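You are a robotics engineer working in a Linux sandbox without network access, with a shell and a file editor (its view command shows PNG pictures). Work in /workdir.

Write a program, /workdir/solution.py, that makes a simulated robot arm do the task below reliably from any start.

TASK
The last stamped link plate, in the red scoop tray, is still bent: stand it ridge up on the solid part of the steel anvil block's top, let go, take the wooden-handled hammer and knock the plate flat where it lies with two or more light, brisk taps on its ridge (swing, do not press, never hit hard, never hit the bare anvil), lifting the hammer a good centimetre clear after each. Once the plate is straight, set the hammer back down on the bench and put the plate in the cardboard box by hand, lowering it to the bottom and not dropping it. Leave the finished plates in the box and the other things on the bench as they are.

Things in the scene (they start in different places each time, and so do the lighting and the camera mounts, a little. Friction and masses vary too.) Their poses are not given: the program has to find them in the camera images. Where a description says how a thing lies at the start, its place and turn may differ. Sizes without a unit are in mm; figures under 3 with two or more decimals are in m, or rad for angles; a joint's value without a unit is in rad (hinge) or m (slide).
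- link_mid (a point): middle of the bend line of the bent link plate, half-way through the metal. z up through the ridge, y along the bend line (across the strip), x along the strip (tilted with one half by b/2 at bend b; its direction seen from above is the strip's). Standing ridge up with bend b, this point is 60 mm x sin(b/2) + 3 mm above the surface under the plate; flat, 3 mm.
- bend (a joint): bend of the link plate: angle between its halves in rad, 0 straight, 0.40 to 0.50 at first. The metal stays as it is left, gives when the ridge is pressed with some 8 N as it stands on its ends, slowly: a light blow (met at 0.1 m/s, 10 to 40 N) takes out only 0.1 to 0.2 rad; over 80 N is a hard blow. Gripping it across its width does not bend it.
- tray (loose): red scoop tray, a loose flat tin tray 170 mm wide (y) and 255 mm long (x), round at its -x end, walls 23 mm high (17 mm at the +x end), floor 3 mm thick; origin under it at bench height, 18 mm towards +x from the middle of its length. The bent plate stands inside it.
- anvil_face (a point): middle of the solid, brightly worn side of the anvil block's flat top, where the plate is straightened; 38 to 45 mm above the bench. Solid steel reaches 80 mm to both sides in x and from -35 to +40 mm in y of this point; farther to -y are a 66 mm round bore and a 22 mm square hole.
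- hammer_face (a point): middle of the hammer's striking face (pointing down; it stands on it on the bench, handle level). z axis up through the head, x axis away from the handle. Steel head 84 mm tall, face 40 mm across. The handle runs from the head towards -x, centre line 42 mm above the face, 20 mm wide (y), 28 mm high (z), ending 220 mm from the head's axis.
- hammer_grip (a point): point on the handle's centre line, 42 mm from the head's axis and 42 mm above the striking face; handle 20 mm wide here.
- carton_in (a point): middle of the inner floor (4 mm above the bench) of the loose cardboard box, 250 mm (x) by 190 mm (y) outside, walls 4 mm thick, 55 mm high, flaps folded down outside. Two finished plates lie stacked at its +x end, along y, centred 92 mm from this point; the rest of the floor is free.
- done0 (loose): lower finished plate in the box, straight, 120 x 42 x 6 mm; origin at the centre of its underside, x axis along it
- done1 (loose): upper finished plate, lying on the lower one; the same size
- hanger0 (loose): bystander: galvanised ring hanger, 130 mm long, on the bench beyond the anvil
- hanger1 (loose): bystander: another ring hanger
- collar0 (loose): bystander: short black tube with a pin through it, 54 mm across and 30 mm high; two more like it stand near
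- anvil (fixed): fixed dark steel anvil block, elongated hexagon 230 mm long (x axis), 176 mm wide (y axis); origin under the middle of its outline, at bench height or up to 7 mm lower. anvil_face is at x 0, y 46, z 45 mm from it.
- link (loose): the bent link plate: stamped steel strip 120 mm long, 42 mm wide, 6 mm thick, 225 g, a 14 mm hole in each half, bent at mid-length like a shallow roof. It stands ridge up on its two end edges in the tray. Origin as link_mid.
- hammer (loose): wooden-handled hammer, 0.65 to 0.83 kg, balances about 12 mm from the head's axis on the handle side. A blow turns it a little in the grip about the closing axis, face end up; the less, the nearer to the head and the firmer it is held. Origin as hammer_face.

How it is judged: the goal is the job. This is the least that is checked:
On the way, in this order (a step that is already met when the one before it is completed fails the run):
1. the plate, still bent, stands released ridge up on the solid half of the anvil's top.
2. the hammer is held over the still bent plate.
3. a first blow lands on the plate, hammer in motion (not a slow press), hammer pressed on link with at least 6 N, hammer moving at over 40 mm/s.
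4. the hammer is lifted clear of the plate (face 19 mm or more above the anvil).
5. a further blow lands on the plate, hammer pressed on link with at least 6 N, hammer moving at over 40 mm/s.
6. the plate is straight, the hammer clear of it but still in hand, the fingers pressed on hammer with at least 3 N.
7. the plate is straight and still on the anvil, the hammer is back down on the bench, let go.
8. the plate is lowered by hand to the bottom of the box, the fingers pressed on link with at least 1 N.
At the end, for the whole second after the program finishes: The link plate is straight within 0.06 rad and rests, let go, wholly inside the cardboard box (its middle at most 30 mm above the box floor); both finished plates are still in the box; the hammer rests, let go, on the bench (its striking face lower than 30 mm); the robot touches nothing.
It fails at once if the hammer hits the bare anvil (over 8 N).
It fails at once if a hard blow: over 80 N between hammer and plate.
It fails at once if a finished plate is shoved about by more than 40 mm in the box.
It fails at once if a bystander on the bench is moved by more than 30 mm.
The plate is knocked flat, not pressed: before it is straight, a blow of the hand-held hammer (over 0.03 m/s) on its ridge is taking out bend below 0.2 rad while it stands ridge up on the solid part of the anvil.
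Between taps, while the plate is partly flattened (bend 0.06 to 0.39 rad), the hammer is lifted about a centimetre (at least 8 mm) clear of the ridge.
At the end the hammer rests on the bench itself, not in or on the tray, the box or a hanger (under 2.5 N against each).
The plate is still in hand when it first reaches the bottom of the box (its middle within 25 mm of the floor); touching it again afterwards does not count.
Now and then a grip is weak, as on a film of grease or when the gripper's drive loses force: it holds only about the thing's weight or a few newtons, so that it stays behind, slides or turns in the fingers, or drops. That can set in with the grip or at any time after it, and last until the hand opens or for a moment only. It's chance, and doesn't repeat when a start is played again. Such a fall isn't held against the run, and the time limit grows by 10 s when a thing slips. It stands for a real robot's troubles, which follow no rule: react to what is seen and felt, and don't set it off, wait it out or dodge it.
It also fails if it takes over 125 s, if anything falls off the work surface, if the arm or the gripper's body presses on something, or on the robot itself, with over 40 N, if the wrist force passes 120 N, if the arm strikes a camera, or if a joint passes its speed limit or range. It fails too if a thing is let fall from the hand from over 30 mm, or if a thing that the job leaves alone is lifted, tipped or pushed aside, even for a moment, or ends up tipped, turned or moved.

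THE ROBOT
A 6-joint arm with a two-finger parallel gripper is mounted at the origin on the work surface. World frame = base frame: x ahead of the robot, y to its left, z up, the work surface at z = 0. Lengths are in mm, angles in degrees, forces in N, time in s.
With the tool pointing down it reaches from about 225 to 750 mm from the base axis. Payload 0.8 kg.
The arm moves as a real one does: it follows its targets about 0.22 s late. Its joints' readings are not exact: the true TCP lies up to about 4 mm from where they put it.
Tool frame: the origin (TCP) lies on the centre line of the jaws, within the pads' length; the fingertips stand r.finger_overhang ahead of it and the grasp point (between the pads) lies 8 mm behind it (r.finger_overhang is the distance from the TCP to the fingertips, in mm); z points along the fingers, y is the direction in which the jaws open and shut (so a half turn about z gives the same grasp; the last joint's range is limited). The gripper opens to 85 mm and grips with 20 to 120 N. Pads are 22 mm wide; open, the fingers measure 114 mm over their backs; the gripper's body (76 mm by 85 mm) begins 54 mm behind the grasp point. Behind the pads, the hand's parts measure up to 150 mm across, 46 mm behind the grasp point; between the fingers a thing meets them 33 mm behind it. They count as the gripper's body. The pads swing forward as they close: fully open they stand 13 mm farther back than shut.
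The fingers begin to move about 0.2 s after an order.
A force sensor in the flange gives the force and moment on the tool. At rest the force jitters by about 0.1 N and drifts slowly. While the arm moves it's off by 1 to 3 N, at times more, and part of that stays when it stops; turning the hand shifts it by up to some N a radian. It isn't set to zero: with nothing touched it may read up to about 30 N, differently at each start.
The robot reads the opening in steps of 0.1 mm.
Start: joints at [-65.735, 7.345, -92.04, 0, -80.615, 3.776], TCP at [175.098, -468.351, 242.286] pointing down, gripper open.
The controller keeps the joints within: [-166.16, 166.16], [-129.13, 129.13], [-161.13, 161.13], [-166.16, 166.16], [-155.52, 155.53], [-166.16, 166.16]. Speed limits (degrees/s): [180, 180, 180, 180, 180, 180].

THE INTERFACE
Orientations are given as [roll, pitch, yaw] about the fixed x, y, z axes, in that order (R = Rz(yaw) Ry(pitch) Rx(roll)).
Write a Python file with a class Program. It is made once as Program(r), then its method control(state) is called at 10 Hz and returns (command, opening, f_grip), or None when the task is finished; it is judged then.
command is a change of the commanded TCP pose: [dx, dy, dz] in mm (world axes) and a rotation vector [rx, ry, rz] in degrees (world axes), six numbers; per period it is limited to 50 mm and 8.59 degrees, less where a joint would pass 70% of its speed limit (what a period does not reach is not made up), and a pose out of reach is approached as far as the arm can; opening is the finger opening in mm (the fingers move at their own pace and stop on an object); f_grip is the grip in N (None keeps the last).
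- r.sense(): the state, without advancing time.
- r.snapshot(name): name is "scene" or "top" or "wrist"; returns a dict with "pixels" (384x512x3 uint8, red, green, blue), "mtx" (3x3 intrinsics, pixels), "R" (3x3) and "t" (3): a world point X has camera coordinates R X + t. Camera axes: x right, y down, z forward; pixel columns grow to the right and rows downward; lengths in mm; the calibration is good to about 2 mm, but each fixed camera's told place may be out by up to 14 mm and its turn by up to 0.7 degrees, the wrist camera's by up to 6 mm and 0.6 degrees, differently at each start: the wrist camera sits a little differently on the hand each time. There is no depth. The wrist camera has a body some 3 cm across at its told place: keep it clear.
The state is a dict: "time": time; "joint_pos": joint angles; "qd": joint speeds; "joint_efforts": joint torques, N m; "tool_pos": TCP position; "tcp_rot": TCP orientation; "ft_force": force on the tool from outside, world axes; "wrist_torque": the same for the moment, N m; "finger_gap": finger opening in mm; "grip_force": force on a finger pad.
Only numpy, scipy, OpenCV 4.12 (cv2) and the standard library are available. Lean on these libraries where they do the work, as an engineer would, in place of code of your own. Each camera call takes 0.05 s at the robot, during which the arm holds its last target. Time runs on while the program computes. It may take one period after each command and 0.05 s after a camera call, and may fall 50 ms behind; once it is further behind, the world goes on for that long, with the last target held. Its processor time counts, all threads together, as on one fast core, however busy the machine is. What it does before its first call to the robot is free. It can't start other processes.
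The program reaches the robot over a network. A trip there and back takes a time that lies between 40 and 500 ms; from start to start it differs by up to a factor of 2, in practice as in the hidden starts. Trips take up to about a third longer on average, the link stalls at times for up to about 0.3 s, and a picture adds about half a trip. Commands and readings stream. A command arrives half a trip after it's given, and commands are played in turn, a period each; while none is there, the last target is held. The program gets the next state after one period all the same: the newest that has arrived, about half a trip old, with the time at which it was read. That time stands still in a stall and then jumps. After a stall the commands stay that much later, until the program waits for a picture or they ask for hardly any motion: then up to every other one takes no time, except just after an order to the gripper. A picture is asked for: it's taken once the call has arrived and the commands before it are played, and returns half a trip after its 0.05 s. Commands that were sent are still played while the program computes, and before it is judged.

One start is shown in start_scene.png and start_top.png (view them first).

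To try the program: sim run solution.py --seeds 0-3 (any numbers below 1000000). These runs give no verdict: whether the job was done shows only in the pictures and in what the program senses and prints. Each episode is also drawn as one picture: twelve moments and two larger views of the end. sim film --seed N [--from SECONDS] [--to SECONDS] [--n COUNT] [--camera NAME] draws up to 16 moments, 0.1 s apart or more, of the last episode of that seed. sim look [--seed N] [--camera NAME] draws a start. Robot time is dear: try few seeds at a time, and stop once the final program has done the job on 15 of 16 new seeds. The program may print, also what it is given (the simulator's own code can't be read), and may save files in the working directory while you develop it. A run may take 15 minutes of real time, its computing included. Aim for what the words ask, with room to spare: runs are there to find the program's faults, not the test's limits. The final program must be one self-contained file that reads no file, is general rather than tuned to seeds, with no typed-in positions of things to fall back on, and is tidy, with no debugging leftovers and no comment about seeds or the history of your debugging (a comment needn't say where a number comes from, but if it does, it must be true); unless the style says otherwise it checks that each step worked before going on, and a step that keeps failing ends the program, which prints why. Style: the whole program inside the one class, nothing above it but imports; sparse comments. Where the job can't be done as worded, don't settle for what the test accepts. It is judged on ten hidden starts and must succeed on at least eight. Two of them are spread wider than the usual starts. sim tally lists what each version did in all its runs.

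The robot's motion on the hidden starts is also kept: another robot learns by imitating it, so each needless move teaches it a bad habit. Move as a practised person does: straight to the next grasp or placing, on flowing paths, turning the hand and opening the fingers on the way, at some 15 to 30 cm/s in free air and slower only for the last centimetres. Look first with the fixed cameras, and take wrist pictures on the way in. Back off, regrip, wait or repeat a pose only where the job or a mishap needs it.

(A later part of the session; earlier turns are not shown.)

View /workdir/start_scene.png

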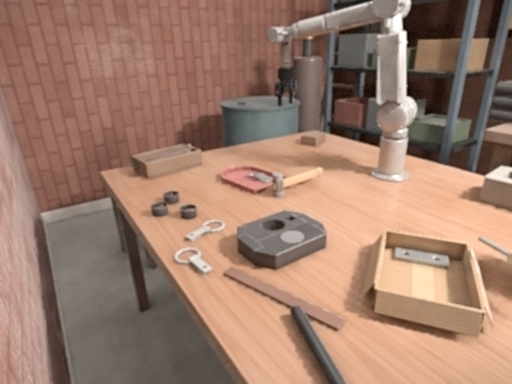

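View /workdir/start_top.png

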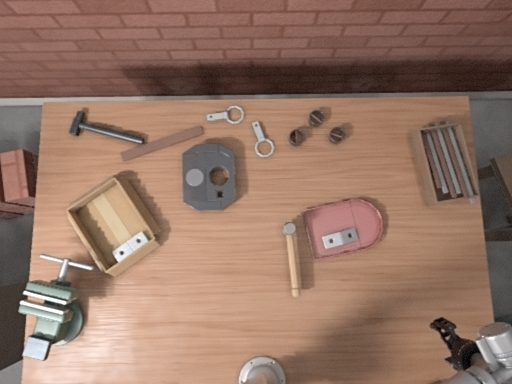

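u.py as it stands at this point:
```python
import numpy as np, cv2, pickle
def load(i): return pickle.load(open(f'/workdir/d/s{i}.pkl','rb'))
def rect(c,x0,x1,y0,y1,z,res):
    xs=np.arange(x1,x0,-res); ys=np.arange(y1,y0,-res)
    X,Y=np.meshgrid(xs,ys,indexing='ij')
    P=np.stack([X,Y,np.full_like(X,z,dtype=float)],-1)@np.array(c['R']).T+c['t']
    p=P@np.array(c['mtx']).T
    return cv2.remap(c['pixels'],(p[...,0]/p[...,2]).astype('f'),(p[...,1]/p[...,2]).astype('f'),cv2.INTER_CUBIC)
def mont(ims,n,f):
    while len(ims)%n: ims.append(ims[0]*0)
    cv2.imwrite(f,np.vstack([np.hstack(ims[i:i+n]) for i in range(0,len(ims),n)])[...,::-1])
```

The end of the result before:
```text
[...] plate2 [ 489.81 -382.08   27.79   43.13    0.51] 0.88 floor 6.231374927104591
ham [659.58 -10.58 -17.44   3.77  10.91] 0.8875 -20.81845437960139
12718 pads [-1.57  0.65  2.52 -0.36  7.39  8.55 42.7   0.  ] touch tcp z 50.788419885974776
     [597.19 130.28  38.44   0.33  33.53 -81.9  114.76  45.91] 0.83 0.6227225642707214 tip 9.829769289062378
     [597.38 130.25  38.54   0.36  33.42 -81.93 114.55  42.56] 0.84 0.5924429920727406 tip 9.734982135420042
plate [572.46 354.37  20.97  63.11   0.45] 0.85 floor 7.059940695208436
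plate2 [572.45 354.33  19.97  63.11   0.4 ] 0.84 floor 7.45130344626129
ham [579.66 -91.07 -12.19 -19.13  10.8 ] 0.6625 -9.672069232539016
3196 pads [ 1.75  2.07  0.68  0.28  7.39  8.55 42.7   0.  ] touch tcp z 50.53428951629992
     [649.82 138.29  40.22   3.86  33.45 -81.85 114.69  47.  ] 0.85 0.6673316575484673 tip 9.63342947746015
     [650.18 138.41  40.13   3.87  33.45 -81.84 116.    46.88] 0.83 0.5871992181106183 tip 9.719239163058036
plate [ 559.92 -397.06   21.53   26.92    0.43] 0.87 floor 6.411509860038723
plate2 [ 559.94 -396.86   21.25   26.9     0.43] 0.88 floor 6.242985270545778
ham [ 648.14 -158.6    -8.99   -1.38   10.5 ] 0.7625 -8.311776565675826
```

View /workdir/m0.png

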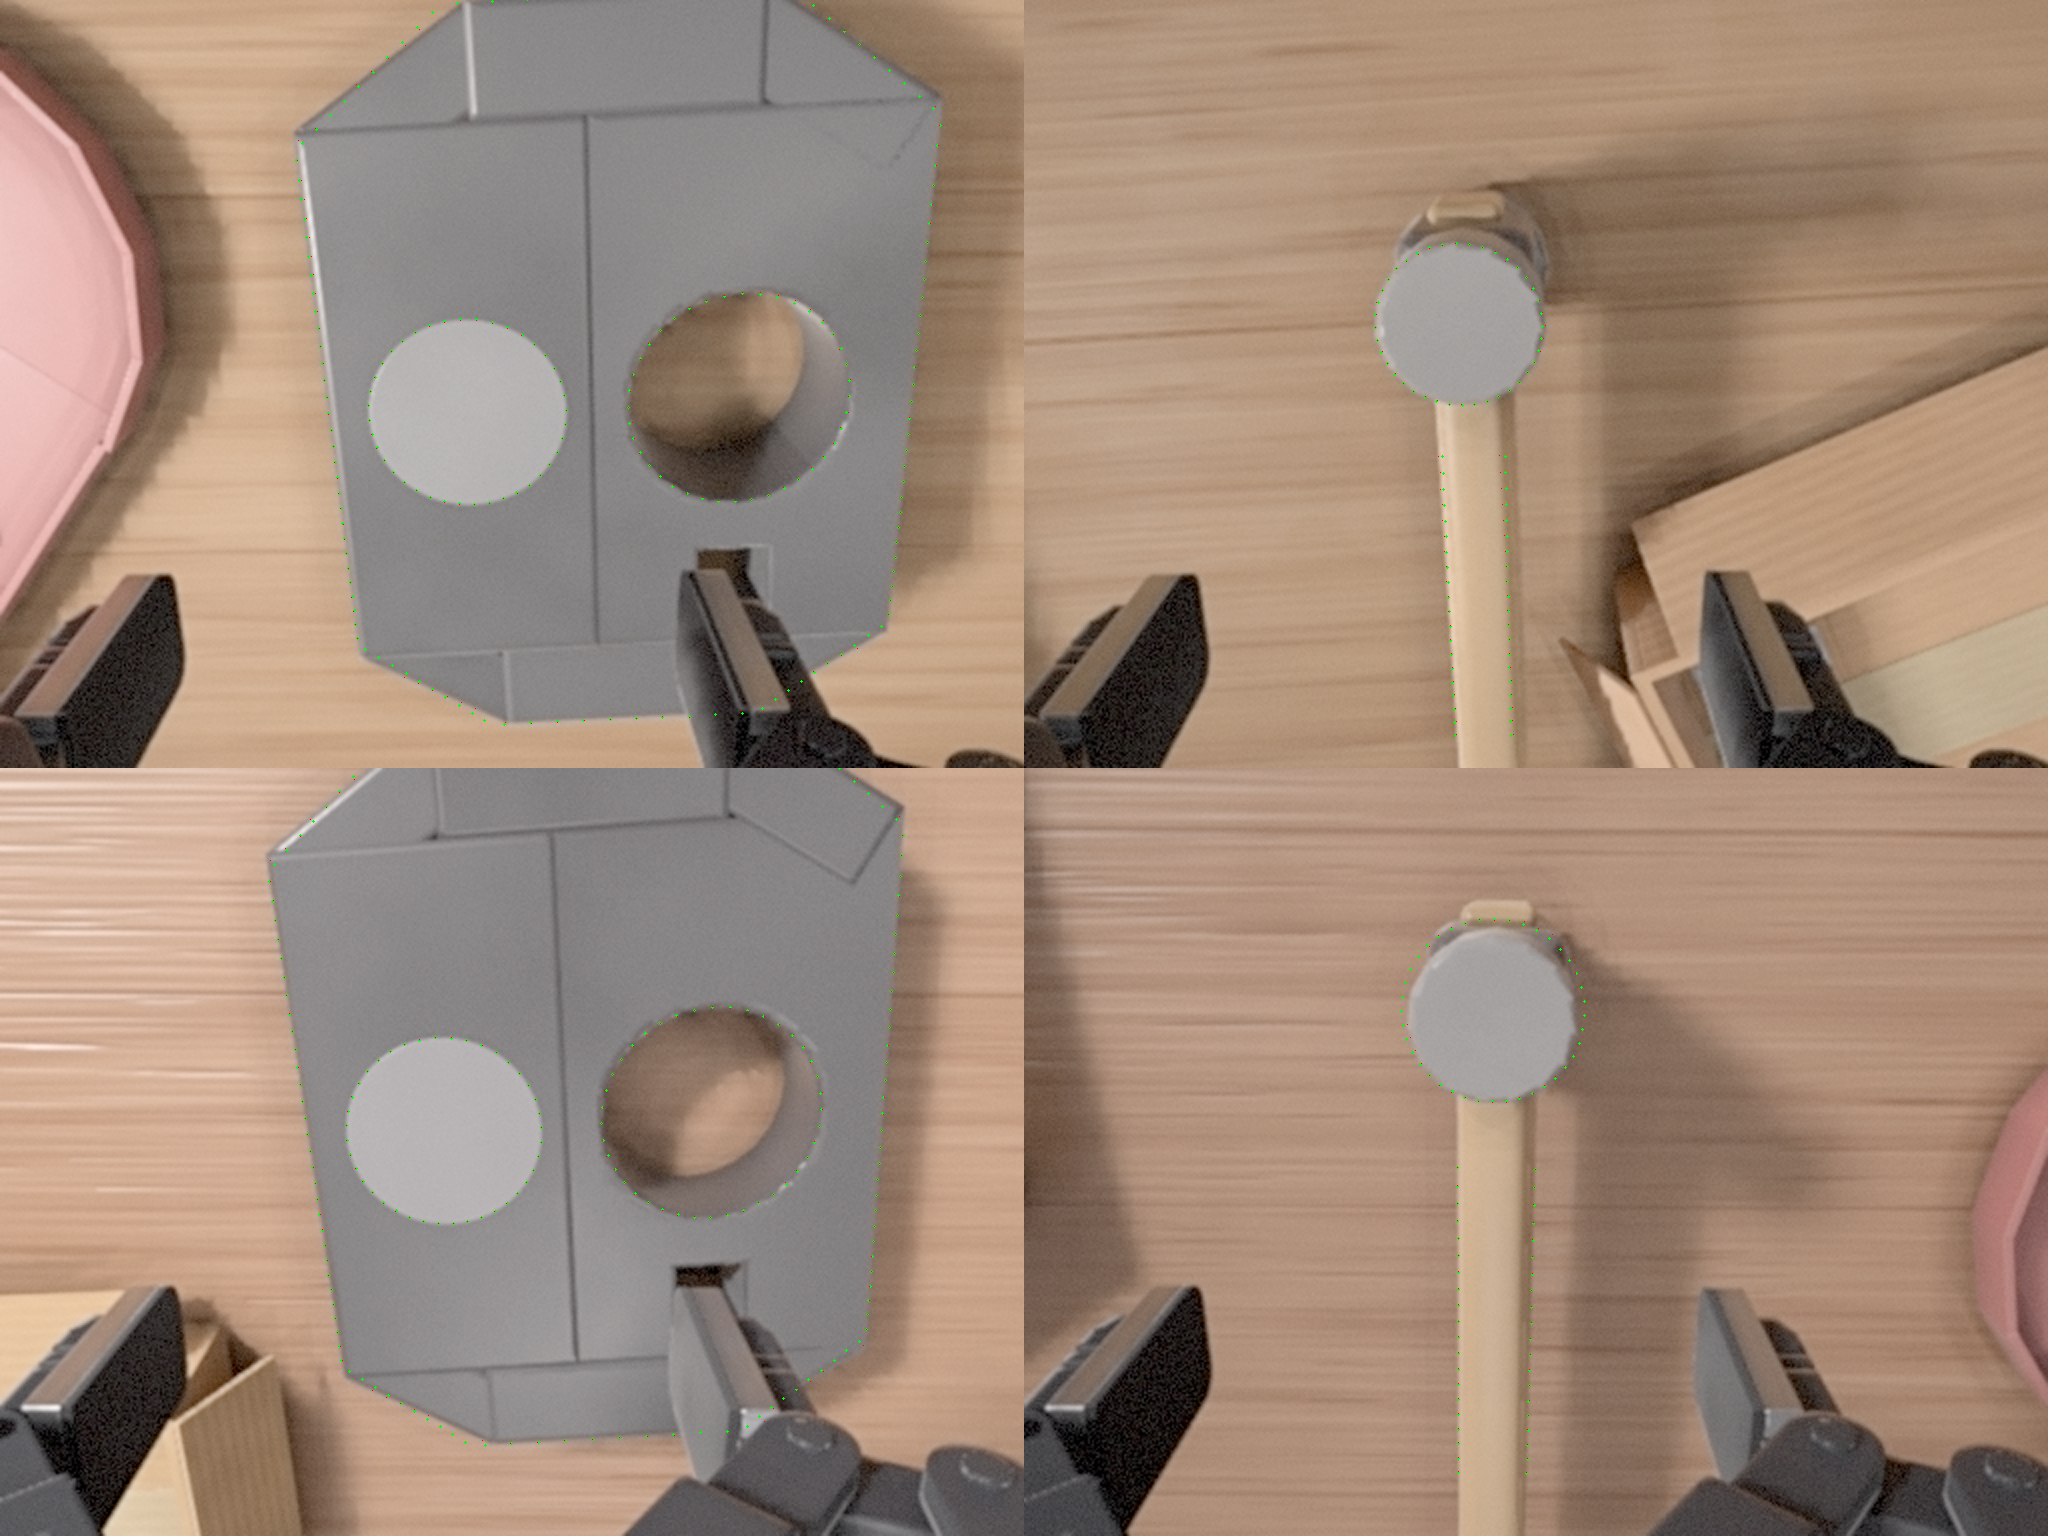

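```bash
cd /workdir; cat > solution.py <<'E'
import cv2
import numpy as np
from scipy.ndimage import uniform_filter1d
from scipy.optimize import least_squares
from scipy.spatial.transform import Rotation


class Program:
    """Poses are [x, y, z, yaw, pitch, roll] in mm and degrees, a plate's followed by its bend.
    The hand's frame lies at the TCP with z up, so that it is level when the tool points down."""

    class Mishap(Exception):
        """A step went wrong and can be tried again."""

    SPEED = 260.0
    TIP = 10.0      # fingertips below the TCP when shut on the plate
    GRIP_X = 42.0   # grip on the handle, from the head's axis

    def __init__(self, r):
        self.r = r
        self.opening, self.force = 85.0, 60.0
        self.width = None
        self.pairs = []
        self.steps = self.job()

    def control(self, state):
        self.state = state
        try:
            target = next(self.steps)
        except StopIteration:
            return None
        turn = Rotation.from_matrix(self.mat(target)[:3, :3] @ self.mat(self.cmd)[:3, :3].T)
        command = np.r_[target[:3] - self.cmd[:3], turn.as_rotvec(degrees=True)]
        self.cmd = np.array(target, float)
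        return command, self.opening, self.force

    # Geometry

    @staticmethod
    def wrap(angle, period=360.0):
        return (angle + period / 2) % period - period / 2

    @staticmethod
    def pose(*values):
        return np.r_[values, np.zeros(6 - len(values))]

    @staticmethod
    def mat(pose):
        T = np.eye(4)
        T[:3, :3] = Rotation.from_euler("ZYX", pose[3:6], degrees=True).as_matrix()
        T[:3, 3] = pose[:3]
        return T

    @staticmethod
    def unmat(T):
        return np.r_[T[:3, 3], Rotation.from_matrix(T[:3, :3]).as_euler("ZYX", degrees=True)]

    def compose(self, a, b):
        return self.unmat(self.mat(a) @ self.mat(b))

    def invert(self, a):
        return self.unmat(np.linalg.inv(self.mat(a)))

    def place(self, points, pose):
        T = self.mat(pose)
        return points @ T[:3, :3].T + T[:3, 3]

    def hand(self):
        roll, pitch, yaw = self.state["tcp_rot"]
        return np.r_[self.state["tool_pos"], yaw, pitch, self.wrap(roll - 180)]

    # Edge models: arrays of point pairs, each a point on an edge and a neighbour along it

    @staticmethod
    def lines(corners, step):
        edges = []
        for a, b in zip(np.array(corners[:-1], float), np.array(corners[1:], float)):
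            length = np.linalg.norm(b - a)
            n = max(round(length / step), 1)
            p = a + (b - a) * ((np.arange(n) + 0.5) / n)[:, None]
            edges.append(np.stack([p, p + (b - a) / length], 1))
        return np.concatenate(edges)

    @staticmethod
    def circle(x, y, z, radius, n):
        a = np.linspace(0, 2 * np.pi, n, endpoint=False)[:, None] + [0, 0.01]
        return np.stack([x + radius * np.cos(a), y + radius * np.sin(a), z + 0 * a], -1)

    def make_models(self):
        pad = np.concatenate([self.lines([(11, 44, -9 + 11), (11, 49, 2)], 0.6),
                              self.lines([(8, 42.7, 2), (-6, 42.7, 2)], 1.2),
                              self.lines([(-8.5, 42.7, 7), (-8.5, 42.7, 22)], 1.5),
                              self.lines([(11, 50.1, 3), (11, 50.1, 9)], 1.0)])
        self.pad_edges = np.concatenate([pad, pad * [1, -1, 1]])
        self.half_edges = np.concatenate([
            self.lines([(0, 21, 3), (60, 21, 3), (60, -21, 3), (0, -21, 3)], 3.5),
            self.circle(33, 0, 3, 7, 16)])
        side = [(-115, 0), (-80, 42), (80, 42), (115, 0), (115, -92), (80, -134), (-80, -134), (-115, -92), (-115, 0)]
        self.anvil_edges = np.concatenate([self.lines([(x, y, 0) for x, y in side], 5),
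                                           self.circle(0, 0, 0, 30, 40), self.circle(0, -82, 0, 33.4, 40)])
        self.head_edges = self.circle(0, 0, 84, 17, 48)
        self.hammer_edges = np.concatenate([self.head_edges] + [
            self.lines([(-40, y, 52), (-160, y, 52)], 6) for y in (-10, 10)])
        self.box_edges = self.lines([(x, y, 55) for x, y in
                                     [(122, 92), (-122, 92), (-122, -92), (122, -92), (122, 92)]], 6)

    def plate_model(self, p):
        half = self.place(self.half_edges, self.pose(0, 0, 0, 0, np.degrees(p[6]) / 2))
        return self.place(np.concatenate([half, half * [-1, 1, 1]]), p)

    def anvil_model(self, p):
        return self.place(self.anvil_edges, p)

    def hammer_model(self, p):
        return self.place(self.hammer_edges, p)

    # Vision

    @staticmethod
    def project(cam, points):
        p = (points @ cam["R"].T + cam["t"]) @ cam["mtx"].T
        return p[..., :2] / p[..., 2:]

    @staticmethod
    def reframe(cam, T):
        return dict(cam, R=cam["R"] @ T[:3, :3], t=cam["R"] @ T[:3, 3] + cam["t"])

    @staticmethod
    def contrast(pixels):
        """Brightness and two colour differences; colour counts more, as it ignores glints."""
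        return cv2.transform(pixels.astype(np.float32), np.array([[0, 0.35, 0], [1, 0, -1], [1, -1, 0]]) / 50)

    def plan_view(self, cam, z, centre, half, res):
        """Colour and edge-direction maps of the level plane at height z."""
        half = np.broadcast_to(half, 2)
        x, y = np.meshgrid(*[np.arange(c - h, c + h, res) for c, h in zip(centre, half)], indexing="ij")
        uv = self.project(cam, np.stack([x, y, np.full_like(x, z)], -1)).astype(np.float32)
        image = cv2.remap(cam["pixels"], uv[..., 0], uv[..., 1], cv2.INTER_LINEAR, borderMode=cv2.BORDER_REPLICATE)
        log = np.log(image.astype(np.float32) + 4)
        red, yellow = log[..., 0] - log[..., 1], log[..., 1] - log[..., 2]
        colour = self.contrast(image)
        gx, gy = cv2.Sobel(colour, -1, 0, 1) / 8, cv2.Sobel(colour, -1, 1, 0) / 8
        norm = (gx * gx + gy * gy).sum(2) + 0.05 ** 2
        wood = log[..., 1] + 2 * (yellow - red)
        return {"x": x, "y": y, "z": z, "res": res, "light": np.clip(log[..., 1], 3.5, 5),
                "steel": np.clip((0.17 - red) / 0.12, 0, 1), "tin": np.clip((red - yellow - 0.12) / 0.12, 0, 1),
                "card": np.clip(yellow / 0.22, 0, 1),
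                "wood": np.clip(4 * (wood - cv2.GaussianBlur(wood, (0, 0), 24 / res)), -0.6, 0.6),
                "cos": cv2.GaussianBlur((gy * gy - gx * gx).sum(2) / norm, (0, 0), 0.8),
                "sin": cv2.GaussianBlur((-2 * gx * gy).sum(2) / norm, (0, 0), 0.8)}

    def best_match(self, view, kernels, yaws, allowed):
        best = (-np.inf, None)
        for yaw in yaws:
            score = sum(cv2.filter2D(view[name], -1, k.astype(np.float32), borderType=cv2.BORDER_CONSTANT)
                        for name, k in kernels(yaw))
            score = np.where(allowed, score, -np.inf)
            i = np.unravel_index(score.argmax(), score.shape)
            if score[i] > best[0]:
                best = (score[i], self.pose(view["x"][i], view["y"][i], view["z"], yaw))
        return best

    def match_colours(self, view, terms, size, yaws, allowed):
        """Best place for a template of (map, region where it is high, region where it is low)."""
        n = int(size / view["res"])
        dx, dy = np.mgrid[-n:n + 1, -n:n + 1] * view["res"]

        def kernels(yaw):
            c, s = np.cos(np.radians(yaw)), np.sin(np.radians(yaw))
            u, v = c * dx + s * dy, c * dy - s * dx
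            for name, high, low in terms:
                a, b = high(u, v), low(u, v)
                yield name, a / a.sum() - b / b.sum()
        return self.best_match(view, kernels, yaws, allowed)

    def match_edges(self, cam, model, guess, radius, turns, res=1.5):
        """Slides and turns an edge model about a guess; returns the best score and pose."""
        guess = np.array(guess, float)
        eye = -cam["R"].T @ cam["t"]
        z = model(guess)[:, 0, 2].mean()

        def flattened(p):
            e = model(p)
            return (eye + (e - eye) * (z - eye[2]) / (e[..., 2:] - eye[2]))[..., :2] - guess[:2]
        n = int(np.linalg.norm(flattened(guess), axis=2).max() * 1.15 / res) + 2
        view = self.plan_view(cam, z, guess[:2], radius + n * res, res)

        def kernels(turn):
            e = flattened(guess + turn * (np.arange(len(guess)) == 3))
            cells = tuple(np.clip(np.round(e[:, 0] / res).astype(int) + n, 0, 2 * n).T)
            angle = 2 * np.arctan2(*(e[:, 1] - e[:, 0]).T[::-1])
            for name, weight in (("cos", np.cos(angle)), ("sin", np.sin(angle))):
                kernel = np.zeros((2 * n + 1, 2 * n + 1))
                np.add.at(kernel, cells, weight / len(e))
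                yield name, kernel
        near = np.hypot(view["x"] - guess[0], view["y"] - guess[1]) <= radius
        score, found = self.best_match(view, kernels, turns, near)
        guess[:2], guess[3] = found[:2], guess[3] + found[3]
        return score, guess

    def fit(self, cam, model, guess, spread, reaches=(6, 3, 2, 2)):
        """Snaps a model to the picture's edges; returns its pose and the share of edge points found."""
        image = cv2.GaussianBlur(self.contrast(cam["pixels"]), (0, 0), 0.8)
        guess, spread = np.array(guess, float), np.array(spread, float)
        free = np.eye(len(guess))[spread > 0] * spread
        q = np.zeros(len(free))
        for reach in reaches:
            ends = self.project(cam, model(guess + q @ free))
            uv, along = ends[:, 0], ends[:, 1] - ends[:, 0]
            along /= np.linalg.norm(along, axis=1, keepdims=True)
            normal = along[:, ::-1] * [1, -1]
            s = np.arange(-reach - 1.5, reach + 1.6, 0.5)
            profile = 0
            for k in (-1.5, 0, 1.5):
                at = ((uv + k * along)[:, None] + normal[:, None] * s[:, None]).astype(np.float32)
                profile += cv2.remap(image, at, None, cv2.INTER_CUBIC, borderMode=cv2.BORDER_REPLICATE) / 3
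            slope = np.linalg.norm(profile[:, 2:] - profile[:, :-2], axis=2)
            left, mid, right, s = slope[:, :-2], slope[:, 1:-1], slope[:, 2:], s[2:-2]
            merit = ((mid >= left) & (mid > right)) * np.minimum(mid, 0.5) * np.exp(-0.5 * (s / reach) ** 2)
            offset = s + 0.25 * (right - left) / np.maximum(2 * mid - left - right, 1e-6)
            edge = uv + normal * offset[np.arange(len(uv)), merit.argmax(1)][:, None]
            inside = ((uv > 3) & (uv < [508, 380])).all(1)
            found = inside & (merit.max(1) > 0.02)

            def errors(q):
                seen = self.project(cam, model(guess + q @ free)[:, 0])
                return np.r_[((seen - edge) * normal).sum(1)[found], 0.5 * q]
            q = least_squares(errors, q, loss="cauchy", f_scale=reach / 4, max_nfev=6).x
        return guess + q @ free, (abs(errors(q)[:found.sum()]) < 1).sum() / max(inside.sum(), 40)

    def calibrate_wrist(self):
        """Corrects the wrist camera's told mount so that the open pads appear where they are."""
        told = self.r.snapshot("wrist")
        cam = self.reframe(told, self.mat(self.cmd))
        model = lambda p: self.place(self.pad_edges, p)
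        starts = [self.match_edges(cam, model, self.pose(0, 0, z), 11, [0], 0.5) for z in range(-6, 11, 2)]
        shift, share = self.fit(cam, model, max(starts, key=lambda m: m[0])[1], [4, 4, 4, 0.5, 0, 0], (3, 2, 2))
        if share < 0.5:
            raise self.Mishap("the wrist camera does not show the fingers")
        self.told_mount, self.mount = cam, self.reframe(cam, self.mat(shift))

    def look(self):
        """A wrist picture in world coordinates, with the hand's pose at that moment."""
        cam = self.r.snapshot("wrist")
        T = np.eye(4)
        T[:3, :3] = cam["R"].T @ self.told_mount["R"]
        T[:3, 3] = cam["R"].T @ (self.told_mount["t"] - cam["t"])
        return dict(self.reframe(self.mount, np.linalg.inv(T)), pixels=cam["pixels"], hand=self.unmat(T))

    def survey(self):
        """Rough poses of the plate, the anvil, the hammer and the box from the top camera."""
        cam = self.r.snapshot("top")
        rect = lambda a, b, x=0, y=0: lambda u, v: (abs(u - x) <= a) & (abs(v - y) <= b)
        disc = lambda radius, y=0: lambda u, v: np.hypot(u, v - y) <= radius
        minus = lambda f, g: lambda u, v: f(u, v) & ~g(u, v)
        views = {z: self.plan_view(cam, z, (500, 0), (400, 740), 5.0) for z in (14, 42, 52, 84)}
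        x, y = views[14]["x"], views[14]["y"]
        away = lambda p, distance: np.hypot(x - p[0], y - p[1]) > distance
        in_reach = away((0, 0), 230) & ~away((0, 0), 830) & (x > 200)
        strip, around = rect(56, 17), minus(rect(75, 36), rect(63, 24))
        found = {"plate": self.match_colours(views[14], [("steel", strip, around), ("tin", around, strip)],
                                             85, range(-90, 90, 6), in_reach)}
        found["anvil"] = self.match_colours(
            views[42], [("steel", minus(rect(95, 75, 0, -46), disc(36, -82)), disc(28, -82)),
                        ("steel", rect(95, 75, 0, -46), minus(rect(130, 105, 0, -46), rect(118, 93, 0, -46))),
                        ("light", disc(24), minus(disc(42), disc(32)))], 200, range(-180, 180, 10), in_reach)
        in_reach &= away(found["plate"][1], 80) & away(found["anvil"][1], 100)
        found["finished plates"] = self.match_colours(
            views[14], [("steel", strip, around), ("card", around, strip)], 85, range(-90, 90, 6), in_reach)
        found["hammer"] = self.match_colours(
            dict(views[84], wood=views[52]["wood"]),
            [("steel", disc(18), minus(disc(42), disc(30))),
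             ("wood", rect(85, 8, -125), minus(rect(85, 22, -125), rect(85, 13, -125)))],
            215, range(-180, 180, 4), in_reach)
        for name, (score, _) in found.items():
            if score < 0.9:
                raise self.Mishap(f"the top camera does not show the {name}")
        self.rough = {name: pose for name, (_, pose) in found.items()}
        stack = self.rough["finished plates"] * [1, 1, 0, 1, 0, 0]
        sides = [self.compose(stack, self.pose(0, 92 * side, 0, -90 * side)) for side in (-1, 1)]
        boxes = [self.match_edges(cam, lambda p: self.place(self.box_edges, p), box, 20, range(-8, 9, 2), 2.5)
                 for box in sides]
        self.rough["box"] = max(boxes, key=lambda m: m[0])[1]
        self.rough["hammer"][2] = 0

    def expected(self, name):
        """A top camera pose, corrected by the shift, turn and scale that the wrist camera has revealed."""
        pose = self.rough[name].copy()
        rows = lambda p: np.array([[1, 0, p[0] - pose[0], pose[1] - p[1]], [0, 1, p[1] - pose[1], p[0] - pose[0]]])
        A = np.vstack([np.diag([0.1, 0.1, 250, 250])] + [rows(seen) for seen, _ in self.pairs])
        b = np.concatenate([np.zeros(4)] + [true[:2] - seen[:2] for seen, true in self.pairs])
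        pose[:2] += np.linalg.lstsq(A, b, rcond=None)[0][:2]
        return pose

    def locate(self, cam, name, model, guess, radius, turn, spread, least=0.45):
        _, start = self.match_edges(cam, model, guess, radius, np.arange(-turn, turn + 1, 2))
        pose, share = self.fit(cam, model, start, spread)
        if share < least:
            raise self.Mishap(f"the {name} is not where it was expected")
        return pose

    # Motion

    def check_grip(self):
        if self.width and abs(self.state["finger_gap"] - self.width) > 4:
            raise self.Mishap("the load slipped from the fingers")

    def move(self, *legs, blend=4):
        """Follows legs of (pose, speed), rounding the corners over `blend` periods."""
        points, times = [self.cmd], [0.0]
        for pose, speed in legs:
            step = pose[:6] - points[-1]
            points.append(pose[:6])
            times.append(times[-1] + max(np.linalg.norm(step[:3]) / speed, np.linalg.norm(step[3:]) / 80, 1e-3))
        n = int(np.ceil(times[-1] / 0.1))
        t = np.arange(1 - blend, n + blend + 1) * times[-1] / n
        path = np.stack([np.interp(t, times, axis) for axis in np.transpose(points)], 1)
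        path = uniform_filter1d(path, blend, axis=0, mode="nearest", origin=(blend - 1) // 2)
        for pose in path[blend:-1]:
            self.check_grip()
            yield pose

    def wait(self, periods):
        for _ in range(periods):
            yield self.cmd

    def raised(self, pose, dz):
        return pose[:6] + self.pose(0, 0, dz)

    def at_height(self, pose, z):
        return self.raised(pose, z - pose[2])

    def grasp(self, pose, width, spare, force):
        self.opening, self.force = width + spare, force
        above = self.raised(pose, min(40, self.cmd[2] - pose[2]))
        yield from self.move((above, 220), (self.raised(pose, 10), 160), (pose, 70), blend=3)
        yield from self.wait(1)
        self.opening = 0.0
        for _ in range(25):
            yield self.cmd
            gap = self.state["finger_gap"]
            if gap < width - 4 or gap < width + 2 and self.state["grip_force"] > 0.6 * force:
                break
        if abs(gap - width) > 3:
            raise self.Mishap("the fingers missed their grip")
        self.width = gap

    def lower(self, pose, below, step):
        """Comes down to just above a pose, then feels for the support."""
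        yield from self.move((self.raised(pose, min(25, self.cmd[2] - pose[2])), 200),
                             (self.raised(pose, 8), 110), (self.raised(pose, 1.5), 35), blend=3)
        free = []
        for _ in range(int((below + 1.5) / step) + 8):
            self.check_grip()
            lift, z = self.state["ft_force"][2], self.state["tool_pos"][2]
            if len(free) > 1 and z < pose[2] + 6 and lift > np.median(free) + 2.5:
                yield self.at_height(self.cmd, z - 0.3)
                return True
            free.append(lift)
            yield self.at_height(self.cmd, max(self.cmd[2] - step, pose[2] - below))
        return False

    def release(self, spare):
        self.opening, self.width = self.width + spare, None
        yield from self.wait(4)

    # The job

    def stand_plate(self):
        guess = np.r_[self.at_height(self.expected("plate"), 20), 0.45]
        guess[3] = self.wrap(guess[3], 180)
        yield from self.move((self.at_height(guess, 125), self.SPEED))
        plate = self.locate(self.look(), "plate", self.plate_model, guess, 35, 8, [9, 9, 4, 5, 0, 0, 0.03])
        self.pairs.append((self.rough["plate"], plate))
        grip = self.at_height(plate, plate[2] - 2)
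        yield from self.grasp(grip, 42, 14, 60)
        held = np.r_[self.compose(self.invert(grip), plate), plate[6]]
        anvil = self.expected("anvil")
        view = self.at_height(self.compose(anvil, self.pose(0, -15)), 130)
        yield from self.move((self.at_height(self.cmd, 130), 220), (view, self.SPEED), blend=5)
        cam = self.look()
        self.anvil = self.locate(cam, "anvil", self.anvil_model, anvil, 30, 10, [9, 9, 5, 5, 0, 0], 0.35)
        self.pairs.append((self.rough["anvil"], self.anvil))
        held = self.locate(self.reframe(cam, self.mat(cam["hand"])), "plate", self.plate_model, held, 10, 0,
                           [5, 1, 2, 1, 3, 0, 0.02])
        self.plate = np.r_[self.raised(self.anvil, 3 + 60 * np.sin(held[6] / 2)), held[6]]
        yield from self.lower(self.compose(self.plate, self.invert(held)), 3, 0.3)
        yield from self.release(16)

    def take_hammer(self):
        guess = self.expected("hammer")
        grip = self.pose(-self.GRIP_X, 0, 34)
        view = self.at_height(self.compose(guess, grip), 135)
        yield from self.move((self.at_height(self.cmd, 135), 220), (view, self.SPEED), blend=5)
        self.hammer = self.locate(self.look(), "hammer", self.hammer_model, guess, 20, 6, [9, 9, 2, 5, 0, 0])
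        self.pairs.append((self.rough["hammer"], self.hammer))
        yield from self.grasp(self.compose(self.hammer, grip), 20, 18, 120)
        self.held = self.invert(grip)

    def knock_flat(self):
        face = self.pose(*self.plate[:2], self.anvil[2] + 6, self.hammer[3])
        flat = self.compose(face, self.invert(self.held))
        hover = self.raised(flat, 38)
        yield from self.move((self.at_height(self.cmd, hover[2] + 5), 200), (hover, self.SPEED))
        self.look()
        for depth in self.DEPTHS:
            yield from self.tap(flat, depth)

    DEPTHS = (4, -1, -5)

    def tap(self, flat, depth):
        for z in (depth + 22, depth + 11, depth, depth + 12, depth + 24, depth + 32, depth + 34):
            self.check_grip()
            yield self.raised(flat, z)

    def return_hammer(self):
        pose = self.compose(self.hammer, self.invert(self.held))
        yield from self.move((self.at_height(self.cmd, self.anvil[2] + 78), 200),
                             (self.at_height(pose, self.anvil[2] + 78), self.SPEED))
        yield from self.lower(pose, 6, 0.8)
        yield from self.release(18)

    def box_plate(self):
        guess = np.r_[self.raised(self.anvil, 3), 0.0]
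        view = self.at_height(self.compose(guess, self.pose(0, -50)), 135)
        yield from self.move((self.at_height(self.cmd, 125), 220), (view, self.SPEED), blend=5)
        plate = self.locate(self.look(), "plate", self.plate_model, guess, 15, 6, [9, 9, 1, 5, 0, 0, 0.2])
        grip = self.at_height(plate, self.anvil[2] + self.TIP + 1)
        yield from self.grasp(grip, 42, 12, 60)
        spot = self.compose(self.expected("box"), self.pose(-22, 0, 4 + self.TIP + 1))
        spot[3] = grip[3] + self.wrap(spot[3] - grip[3], 90)
        yield from self.move((self.at_height(self.cmd, 125), 220), (self.at_height(spot, 125), self.SPEED),
                             (self.at_height(spot, 60), 200), blend=5)
        yield from self.lower(self.raised(spot, 3), 10, 0.8)
        yield from self.release(12)
        yield from self.move((self.at_height(self.cmd, 120), 200))
        self.look()

    def job(self):
        self.cmd = self.hand()
        try:
            self.make_models()
            self.survey()
            self.calibrate_wrist()
            yield from self.stand_plate()
            yield from self.take_hammer()
            yield from self.knock_flat()
            yield from self.return_hammer()
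            yield from self.box_plate()
        except self.Mishap as why:
            print("Stopped:", why)
E
cat > dev.py <<'E'
import sys; sys.path.insert(0,'/workdir')
import pickle, numpy as np, solution, traceback
np.set_printoptions(precision=2,suppress=True,linewidth=200)
class R:
    def __init__(s,r,o): s.r=r; s.o=o; s.finger_overhang=r.finger_overhang
    def sense(s): return s.r.sense()
    def snapshot(s,n):
        c=s.r.snapshot(n)
        if n=='top' and not s.o.key: s.o.key=int(abs(c['t'][0]*1000)); print('key',s.o.key)
        s.o.raw.append((n,c)); return c
class Program(solution.Program):
    def __init__(s,r):
        s.key=0; s.raw=[]; s.log=[]; s.fits=[]; s.cams=[]
        super().__init__(R(r,s))
    def control(s,st):
        try: c=super().control(st)
        except Exception: print(traceback.format_exc()); c=None
        g=s.steps; names=[]
        while g is not None and hasattr(g,'gi_code'): names.append(g.gi_code.co_name); g=g.gi_yieldfrom
        s.log.append((st,s.cmd.copy(),s.opening,names))
        if c is None: pickle.dump(dict(raw=s.raw,log=s.log,fits=s.fits,cams=s.cams),open('/workdir/d/r_%d.pkl'%s.key,'wb'))
        return c
    def look(s):
        c=super().look(); s.cams.append((s.state['time'],c)); return c
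    def fit(s,cam,model,guess,*a,**k):
        p,q=super().fit(cam,model,guess,*a,**k)
        print(' %.1f fit'%s.state['time'],model.__name__,p,'q %.2f'%q)
        s.fits.append((model.__name__,cam,np.array(guess),p,q,s.project(cam,model(p)[:,0]))); return p,q
    def lower(s,pose,*a,**k):
        ok=yield from super().lower(pose,*a,**k)
        print(' %.1f lower'%s.state['time'],ok,'dz %.1f'%(s.cmd[2]+.3-pose[2])); return ok
E
cat > off.py <<'E'
from u import *
import solution,time
np.set_printoptions(precision=1,suppress=True,linewidth=200)
class R:
    def __init__(s,d): s.d=d
    def snapshot(s,n): return s.d[n]
class P(solution.Program):
    def best_match(s,*a):
        b=super().best_match(*a); s.sc.append(round(float(b[0]),2)); return b
if __name__=='__main__':
  ims=[]
  for i in range(16):
    d=load(i);p=P(R(d));p.sc=[];p.state=d['state'];p.cmd=p.hand();p.make_models()
    t=time.process_time();p.survey();t1=time.process_time();sc=p.sc[:];p.calibrate_wrist()
    print(i,round(t1-t,2),round(time.process_time()-t1,2),sc,p.rough['anvil'][:4],p.rough['box'][:4],p.told_mount['R'].T@(p.mount['t']-p.told_mount['t']))
    im=d['top']['pixels'].copy()
    for E in(p.anvil_model(p.rough['anvil']),p.hammer_model(p.rough['hammer']),p.place(p.box_edges,p.rough['box']),p.plate_model(np.r_[p.rough['plate'],.45])):
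        for q in p.project(d['top'],E[::2,0]).round().astype(int): im[q[1],q[0]]=(0,255,0)
    ims.append(im[80:330])
  mont(ims,3,'m0.png')
E
python3 off.py
```

View /workdir/m0.png

```text
0 0.81 0.2 [1.83, 2.21, 1.8, 1.82, 0.65, 0.2] [235. 715.  42.  10.] [ 422.4 -286.5    0.   112. ] [-5.7 -2.3  4.2]
1 0.81 0.21 [1.93, 2.21, 1.81, 1.84, 0.19, 0.78] [625. 215.  42.  10.] [ 496.6  471.9    0.  -126. ] [-4.7  3.4  3.3]
2 0.82 0.21 [1.85, 2.17, 1.77, 1.72, 0.16, 0.68] [480. 225.  42.   0.] [ 522.5 -441.6    0.  -164. ] [-6.9 -1.4  1.4]
3 0.81 0.2 [1.76, 2.2, 1.6, 1.71, 0.18, 0.77] [680. 120.  42.  10.] [ 461.9  354.1    0.  -138. ] [-1.9 -0.7  4.9]
4 0.83 0.21 [1.85, 2.17, 1.71, 1.72, 0.69, 0.21] [590. 130.  42.   0.] [ 595.9 -370.     0.   108. ] [-1.6 -0.7 -2.6]
5 0.83 0.21 [1.55, 2.17, 1.74, 1.84, 0.82, 0.26] [650. 135.  42.   0.] [457.5 343.    0.   92. ] [ 1.7 -2.1 -0.7]
6 0.84 0.22 [1.76, 2.17, 1.77, 1.72, 0.18, 0.66] [220. 715.  42.  10.] [ 489.  -287.6    0.  -156. ] [-2.3 -2.4  6.8]
7 0.83 0.22 [1.82, 2.2, 1.57, 1.75, 0.65, 0.19] [565. 240.  42. -10.] [392.5 475.9   0.   12. ] [-2.7  1.1  3.6]
8 0.83 0.23 [1.85, 2.15, 1.82, 1.72, 0.65, 0.19] [460. 250.  42. -10.] [ 526.6 -382.5    0.    70. ] [-3.9  1.5  3.2]
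9 0.84 0.21 [1.95, 2.21, 1.83, 1.78, 0.65, 0.24] [670.  80.  42.  10.] [471.5 345.3   0.   60. ] [-2.4 -3.   3.6]
10 0.84 0.24 [1.9, 2.19, 1.76, 1.83, 0.66, 0.18] [615. 120.  42.   0.] [ 569.1 -402.5    0.   100. ] [-6.1  3.3 -0.4]
11 0.82 0.23 [1.94, 2.19, 1.8, 1.66, 0.66, 0.33] [510.  45.  42.   0.] [ 592.6 -374.     0.    62. ] [-7.3 -2.3  0.2]
12 0.85 0.21 [1.91, 2.2, 1.73, 1.54, 0.65, 0.23] [565. 115.  42. -10.] [499.1 421.6   0.  132. ] [-0.2 -0.1  5.9]
13 0.82 0.2 [1.94, 2.16, 1.62, 1.85, 0.73, 0.2] [245. 715.  42.   0.] [527.5 313.4   0.   14. ] [-2.5 -3.6  4.5]
14 0.83 0.21 [1.78, 2.18, 1.58, 1.65, 0.17, 0.77] [550. 205.  42.   0.] [ 509.   402.1    0.  -170. ] [-4.9 -2.   3.4]
15 0.83 0.22 [1.89, 2.15, 1.79, 1.78, 0.18, 0.63] [225. 715.  42.  10.] [ 447.8 -439.     0.   -28. ] [-1.4  4.9  5.8]
```

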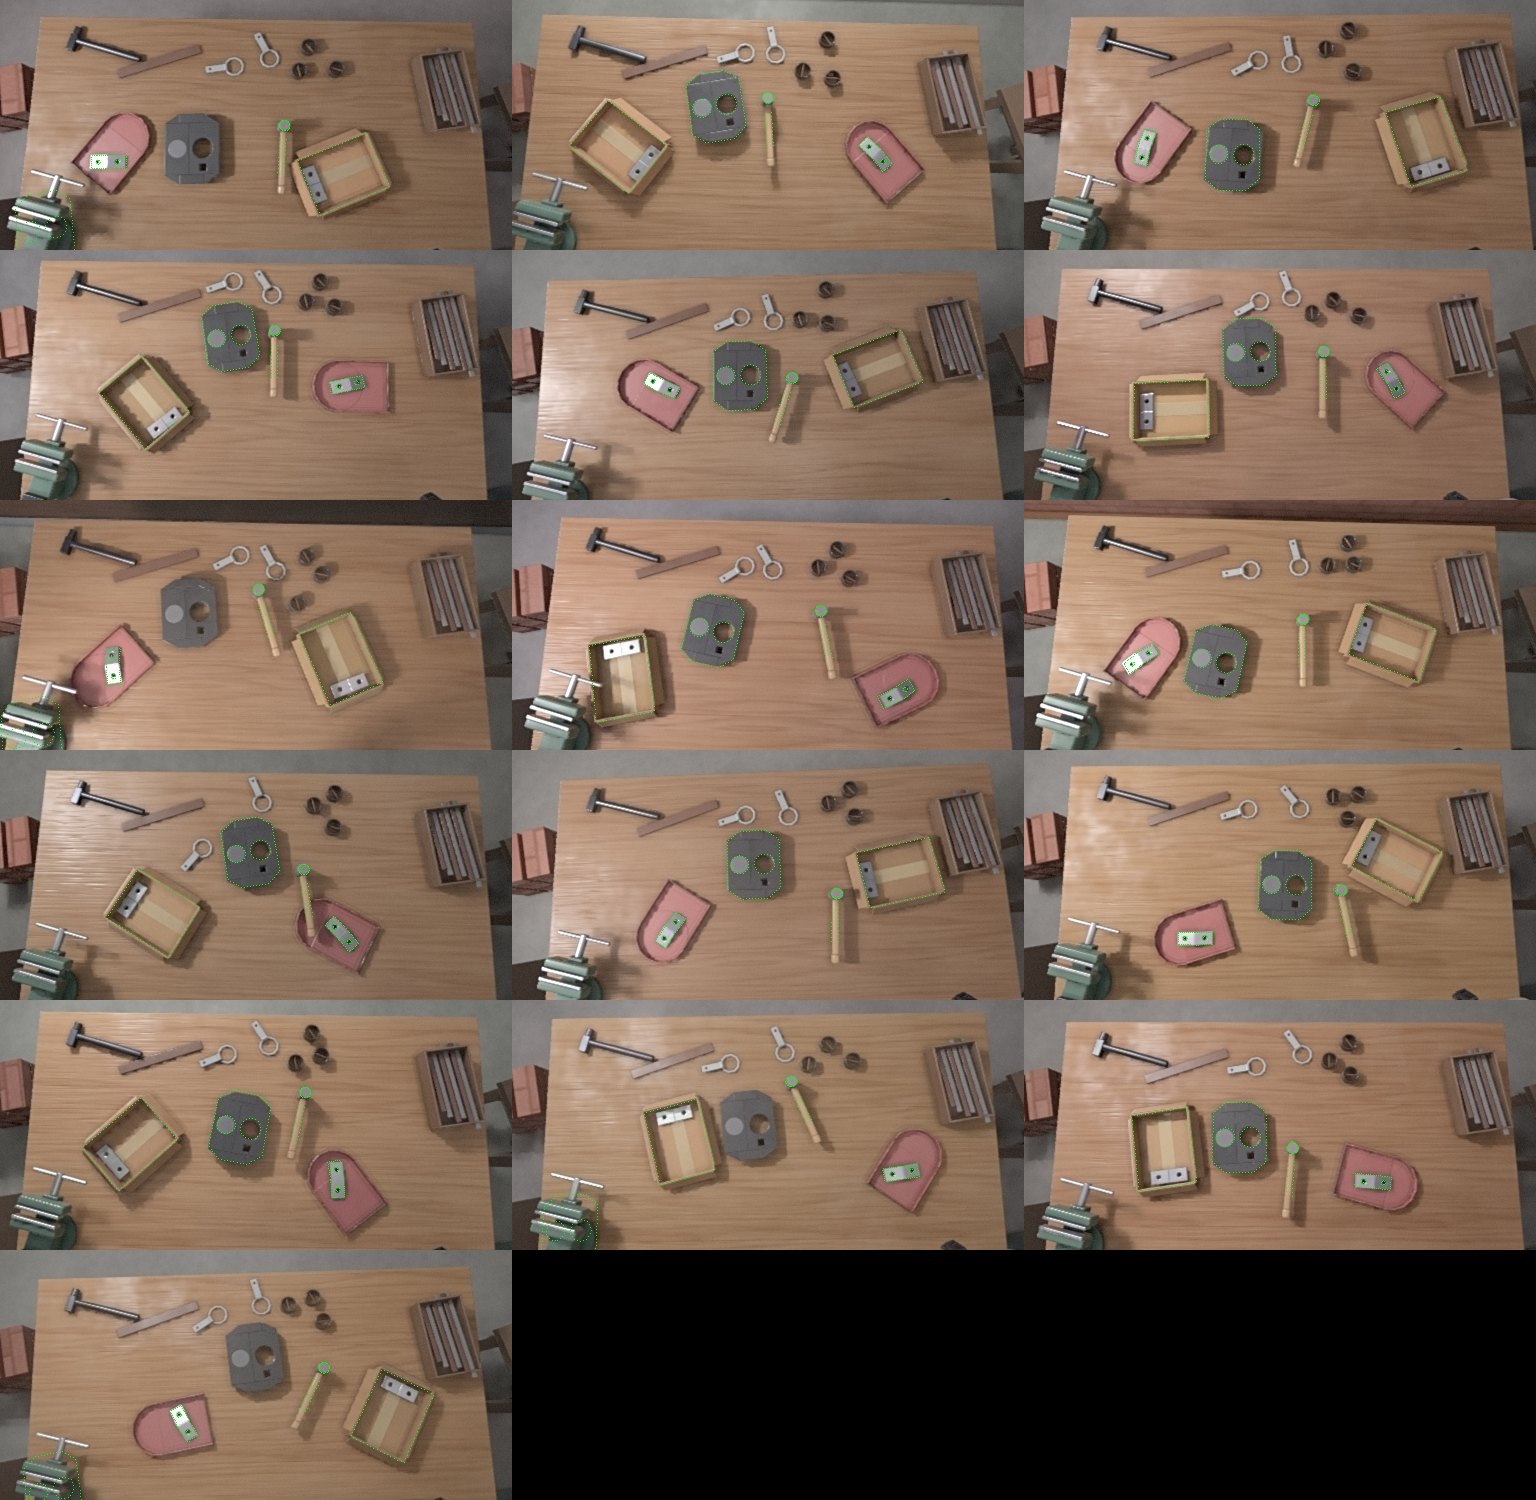

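```bash
cd /workdir; python3 - <<'E'
s=open('solution.py').read()
s=s.replace('''        return {"x": x, "y": y, "z": z, "res": res, "light": np.clip(log[..., 1], 3.5, 5),
                "steel": np.clip((0.17 - red) / 0.12, 0, 1), "tin"''','''        steel = np.clip(np.minimum(0.17 - red, 0.14 + red) / 0.12, 0, 1)
        return {"x": x, "y": y, "z": z, "res": res, "light": np.clip(log[..., 1], 3.5, 5),
                "steel": steel, "smooth steel": steel * 0.05 ** 2 / norm, "tin"''')
s=s.replace('''("steel", rect(95, 75, 0, -46), minus(''','''("smooth steel", rect(95, 75, 0, -46), minus(''').replace('(11, 44, -9 + 11)','(11, 44, 2)')
open('solution.py','w').write(s)
E
python3 off.py | cut -c1-110; sim run dev.py --seeds 0-1
```

```text
0 0.87 0.21 [1.83, 1.99, 1.8, 1.82, 0.65, 0.2] [205. 715.  42. -10.] [ 422.4 -286.5    0.   112. ] [-5.7 -2.3 
1 0.84 0.24 [1.93, 1.87, 1.81, 1.84, 0.19, 0.78] [625. 215.  42.  10.] [ 496.6  471.9    0.  -126. ] [-4.7  3.
2 0.83 0.24 [1.85, 1.92, 1.77, 1.72, 0.16, 0.68] [480. 225.  42.   0.] [ 522.5 -441.6    0.  -164. ] [-6.9 -1.
3 0.84 0.23 [1.76, 1.94, 1.6, 1.71, 0.18, 0.77] [230. 715.  42. -40.] [ 461.9  354.1    0.  -138. ] [-1.9 -0.7
4 0.83 0.23 [1.85, 1.88, 1.71, 1.72, 0.69, 0.21] [590. 130.  42.   0.] [ 595.9 -370.     0.   108. ] [-1.6 -0.
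5 0.85 0.22 [1.55, 1.94, 1.74, 1.84, 0.82, 0.26] [245. 715.  42. -40.] [457.5 343.    0.   92. ] [ 1.7 -2.1 -0
6 0.83 0.21 [1.76, 1.88, 1.77, 1.72, 0.18, 0.66] [615. 255.  42.  10.] [ 489.  -287.6    0.  -156. ] [-2.3 -2.
7 0.84 0.22 [1.82, 1.91, 1.57, 1.75, 0.65, 0.19] [565. 240.  42. -10.] [392.5 475.9   0.   12. ] [-2.7  1.1  3
8 0.83 0.24 [1.85, 1.88, 1.82, 1.72, 0.65, 0.19] [230. 715.  42. -30.] [ 526.6 -382.5    0.    70. ] [-3.9  1.
9 0.83 0.24 [1.95, 1.95, 1.82, 1.78, 0.65, 0.24] [670.  80.  42.  10.] [471.5 345.3   0.   60. ] [-2.4 -3.   3
10 0.83 0.24 [1.9, 1.92, 1.76, 1.83, 0.66, 0.18] [615. 120.  42.   0.] [ 569.1 -402.5    0.   100. ] [-6.1  3.
11 0.84 0.23 [1.94, 1.9, 1.8, 1.66, 0.66, 0.33] [510.  45.  42.   0.] [ 592.6 -374.     0.    62. ] [-7.3 -2.3
12 0.84 0.21 [1.91, 1.93, 1.73, 1.54, 0.65, 0.23] [565. 115.  42. -10.] [499.1 421.6   0.  132. ] [-0.2 -0.1  
13 0.86 0.24 [1.94, 1.87, 1.62, 1.85, 0.73, 0.2] [570. 130.  42.  10.] [527.5 313.4   0.   14. ] [-2.5 -3.6  4
14 0.85 0.23 [1.78, 1.9, 1.58, 1.65, 0.17, 0.77] [225. 715.  42. -40.] [ 509.   402.1    0.  -170. ] [-4.9 -2.
15 0.85 0.22 [1.89, 1.87, 1.79, 1.78, 0.18, 0.63] [645.  50.  42.  10.] [ 447.8 -439.     0.   -28. ] [-1.4  4
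seed 0: ran (11.72 s, 1.28 s of it while the program computed)
  peaks (forces smoothed over 0.04 s; joint_speed as a share of its limit): {'wrist_N': 107.37, 'joint_speed': 0.54}
  printed:
    key 3779
     0.0 fit <lambda> [-5.64 -2.3   4.17  0.41  0.    0.  ] q 0.92
     6.1 fit plate_model [448.42 490.96  25.22 -88.99   0.     0.     0.51] q 0.88
    Stopped: the load slipped from the fingers
seed 1: ran (35.33 s, 1.42 s of it while the program computed)
  peaks (forces smoothed over 0.04 s; joint_speed as a share of its limit): {'wrist_N': 15.82, 'joint_speed': 0.32}
  printed:
    key 9405
     0.0 fit <lambda> [-4.75  3.45  3.36  0.22  0.    0.  ] q 0.92
     4.0 fit plate_model [ 495.6  -381.5    25.56   42.87    0.      0.      0.54] q 0.89
     9.4 fit anvil_model [637.13 200.41  46.8   10.61   0.     0.  ] q 0.61
     9.4 fit plate_model [ 0.01 -0.14 -4.35 -0.06 -0.67  0.    0.36] q 0.60
     12.0 lower True dz 1.9
     14.0 fit hammer_model [668.63 -13.89   5.07   3.72   0.     0.  ] q 0.82
     23.7 lower True dz 1.2
     25.6 fit plate_model [640.68 200.19  55.61  10.66   0.     0.     0.11] q 0.73
     31.9 lower True dz 0.2
seed 0 drawn, picture: /workdir/pics/film_24_0.png
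seed 1 drawn, picture: /workdir/pics/film_24_1.png
2 run
```

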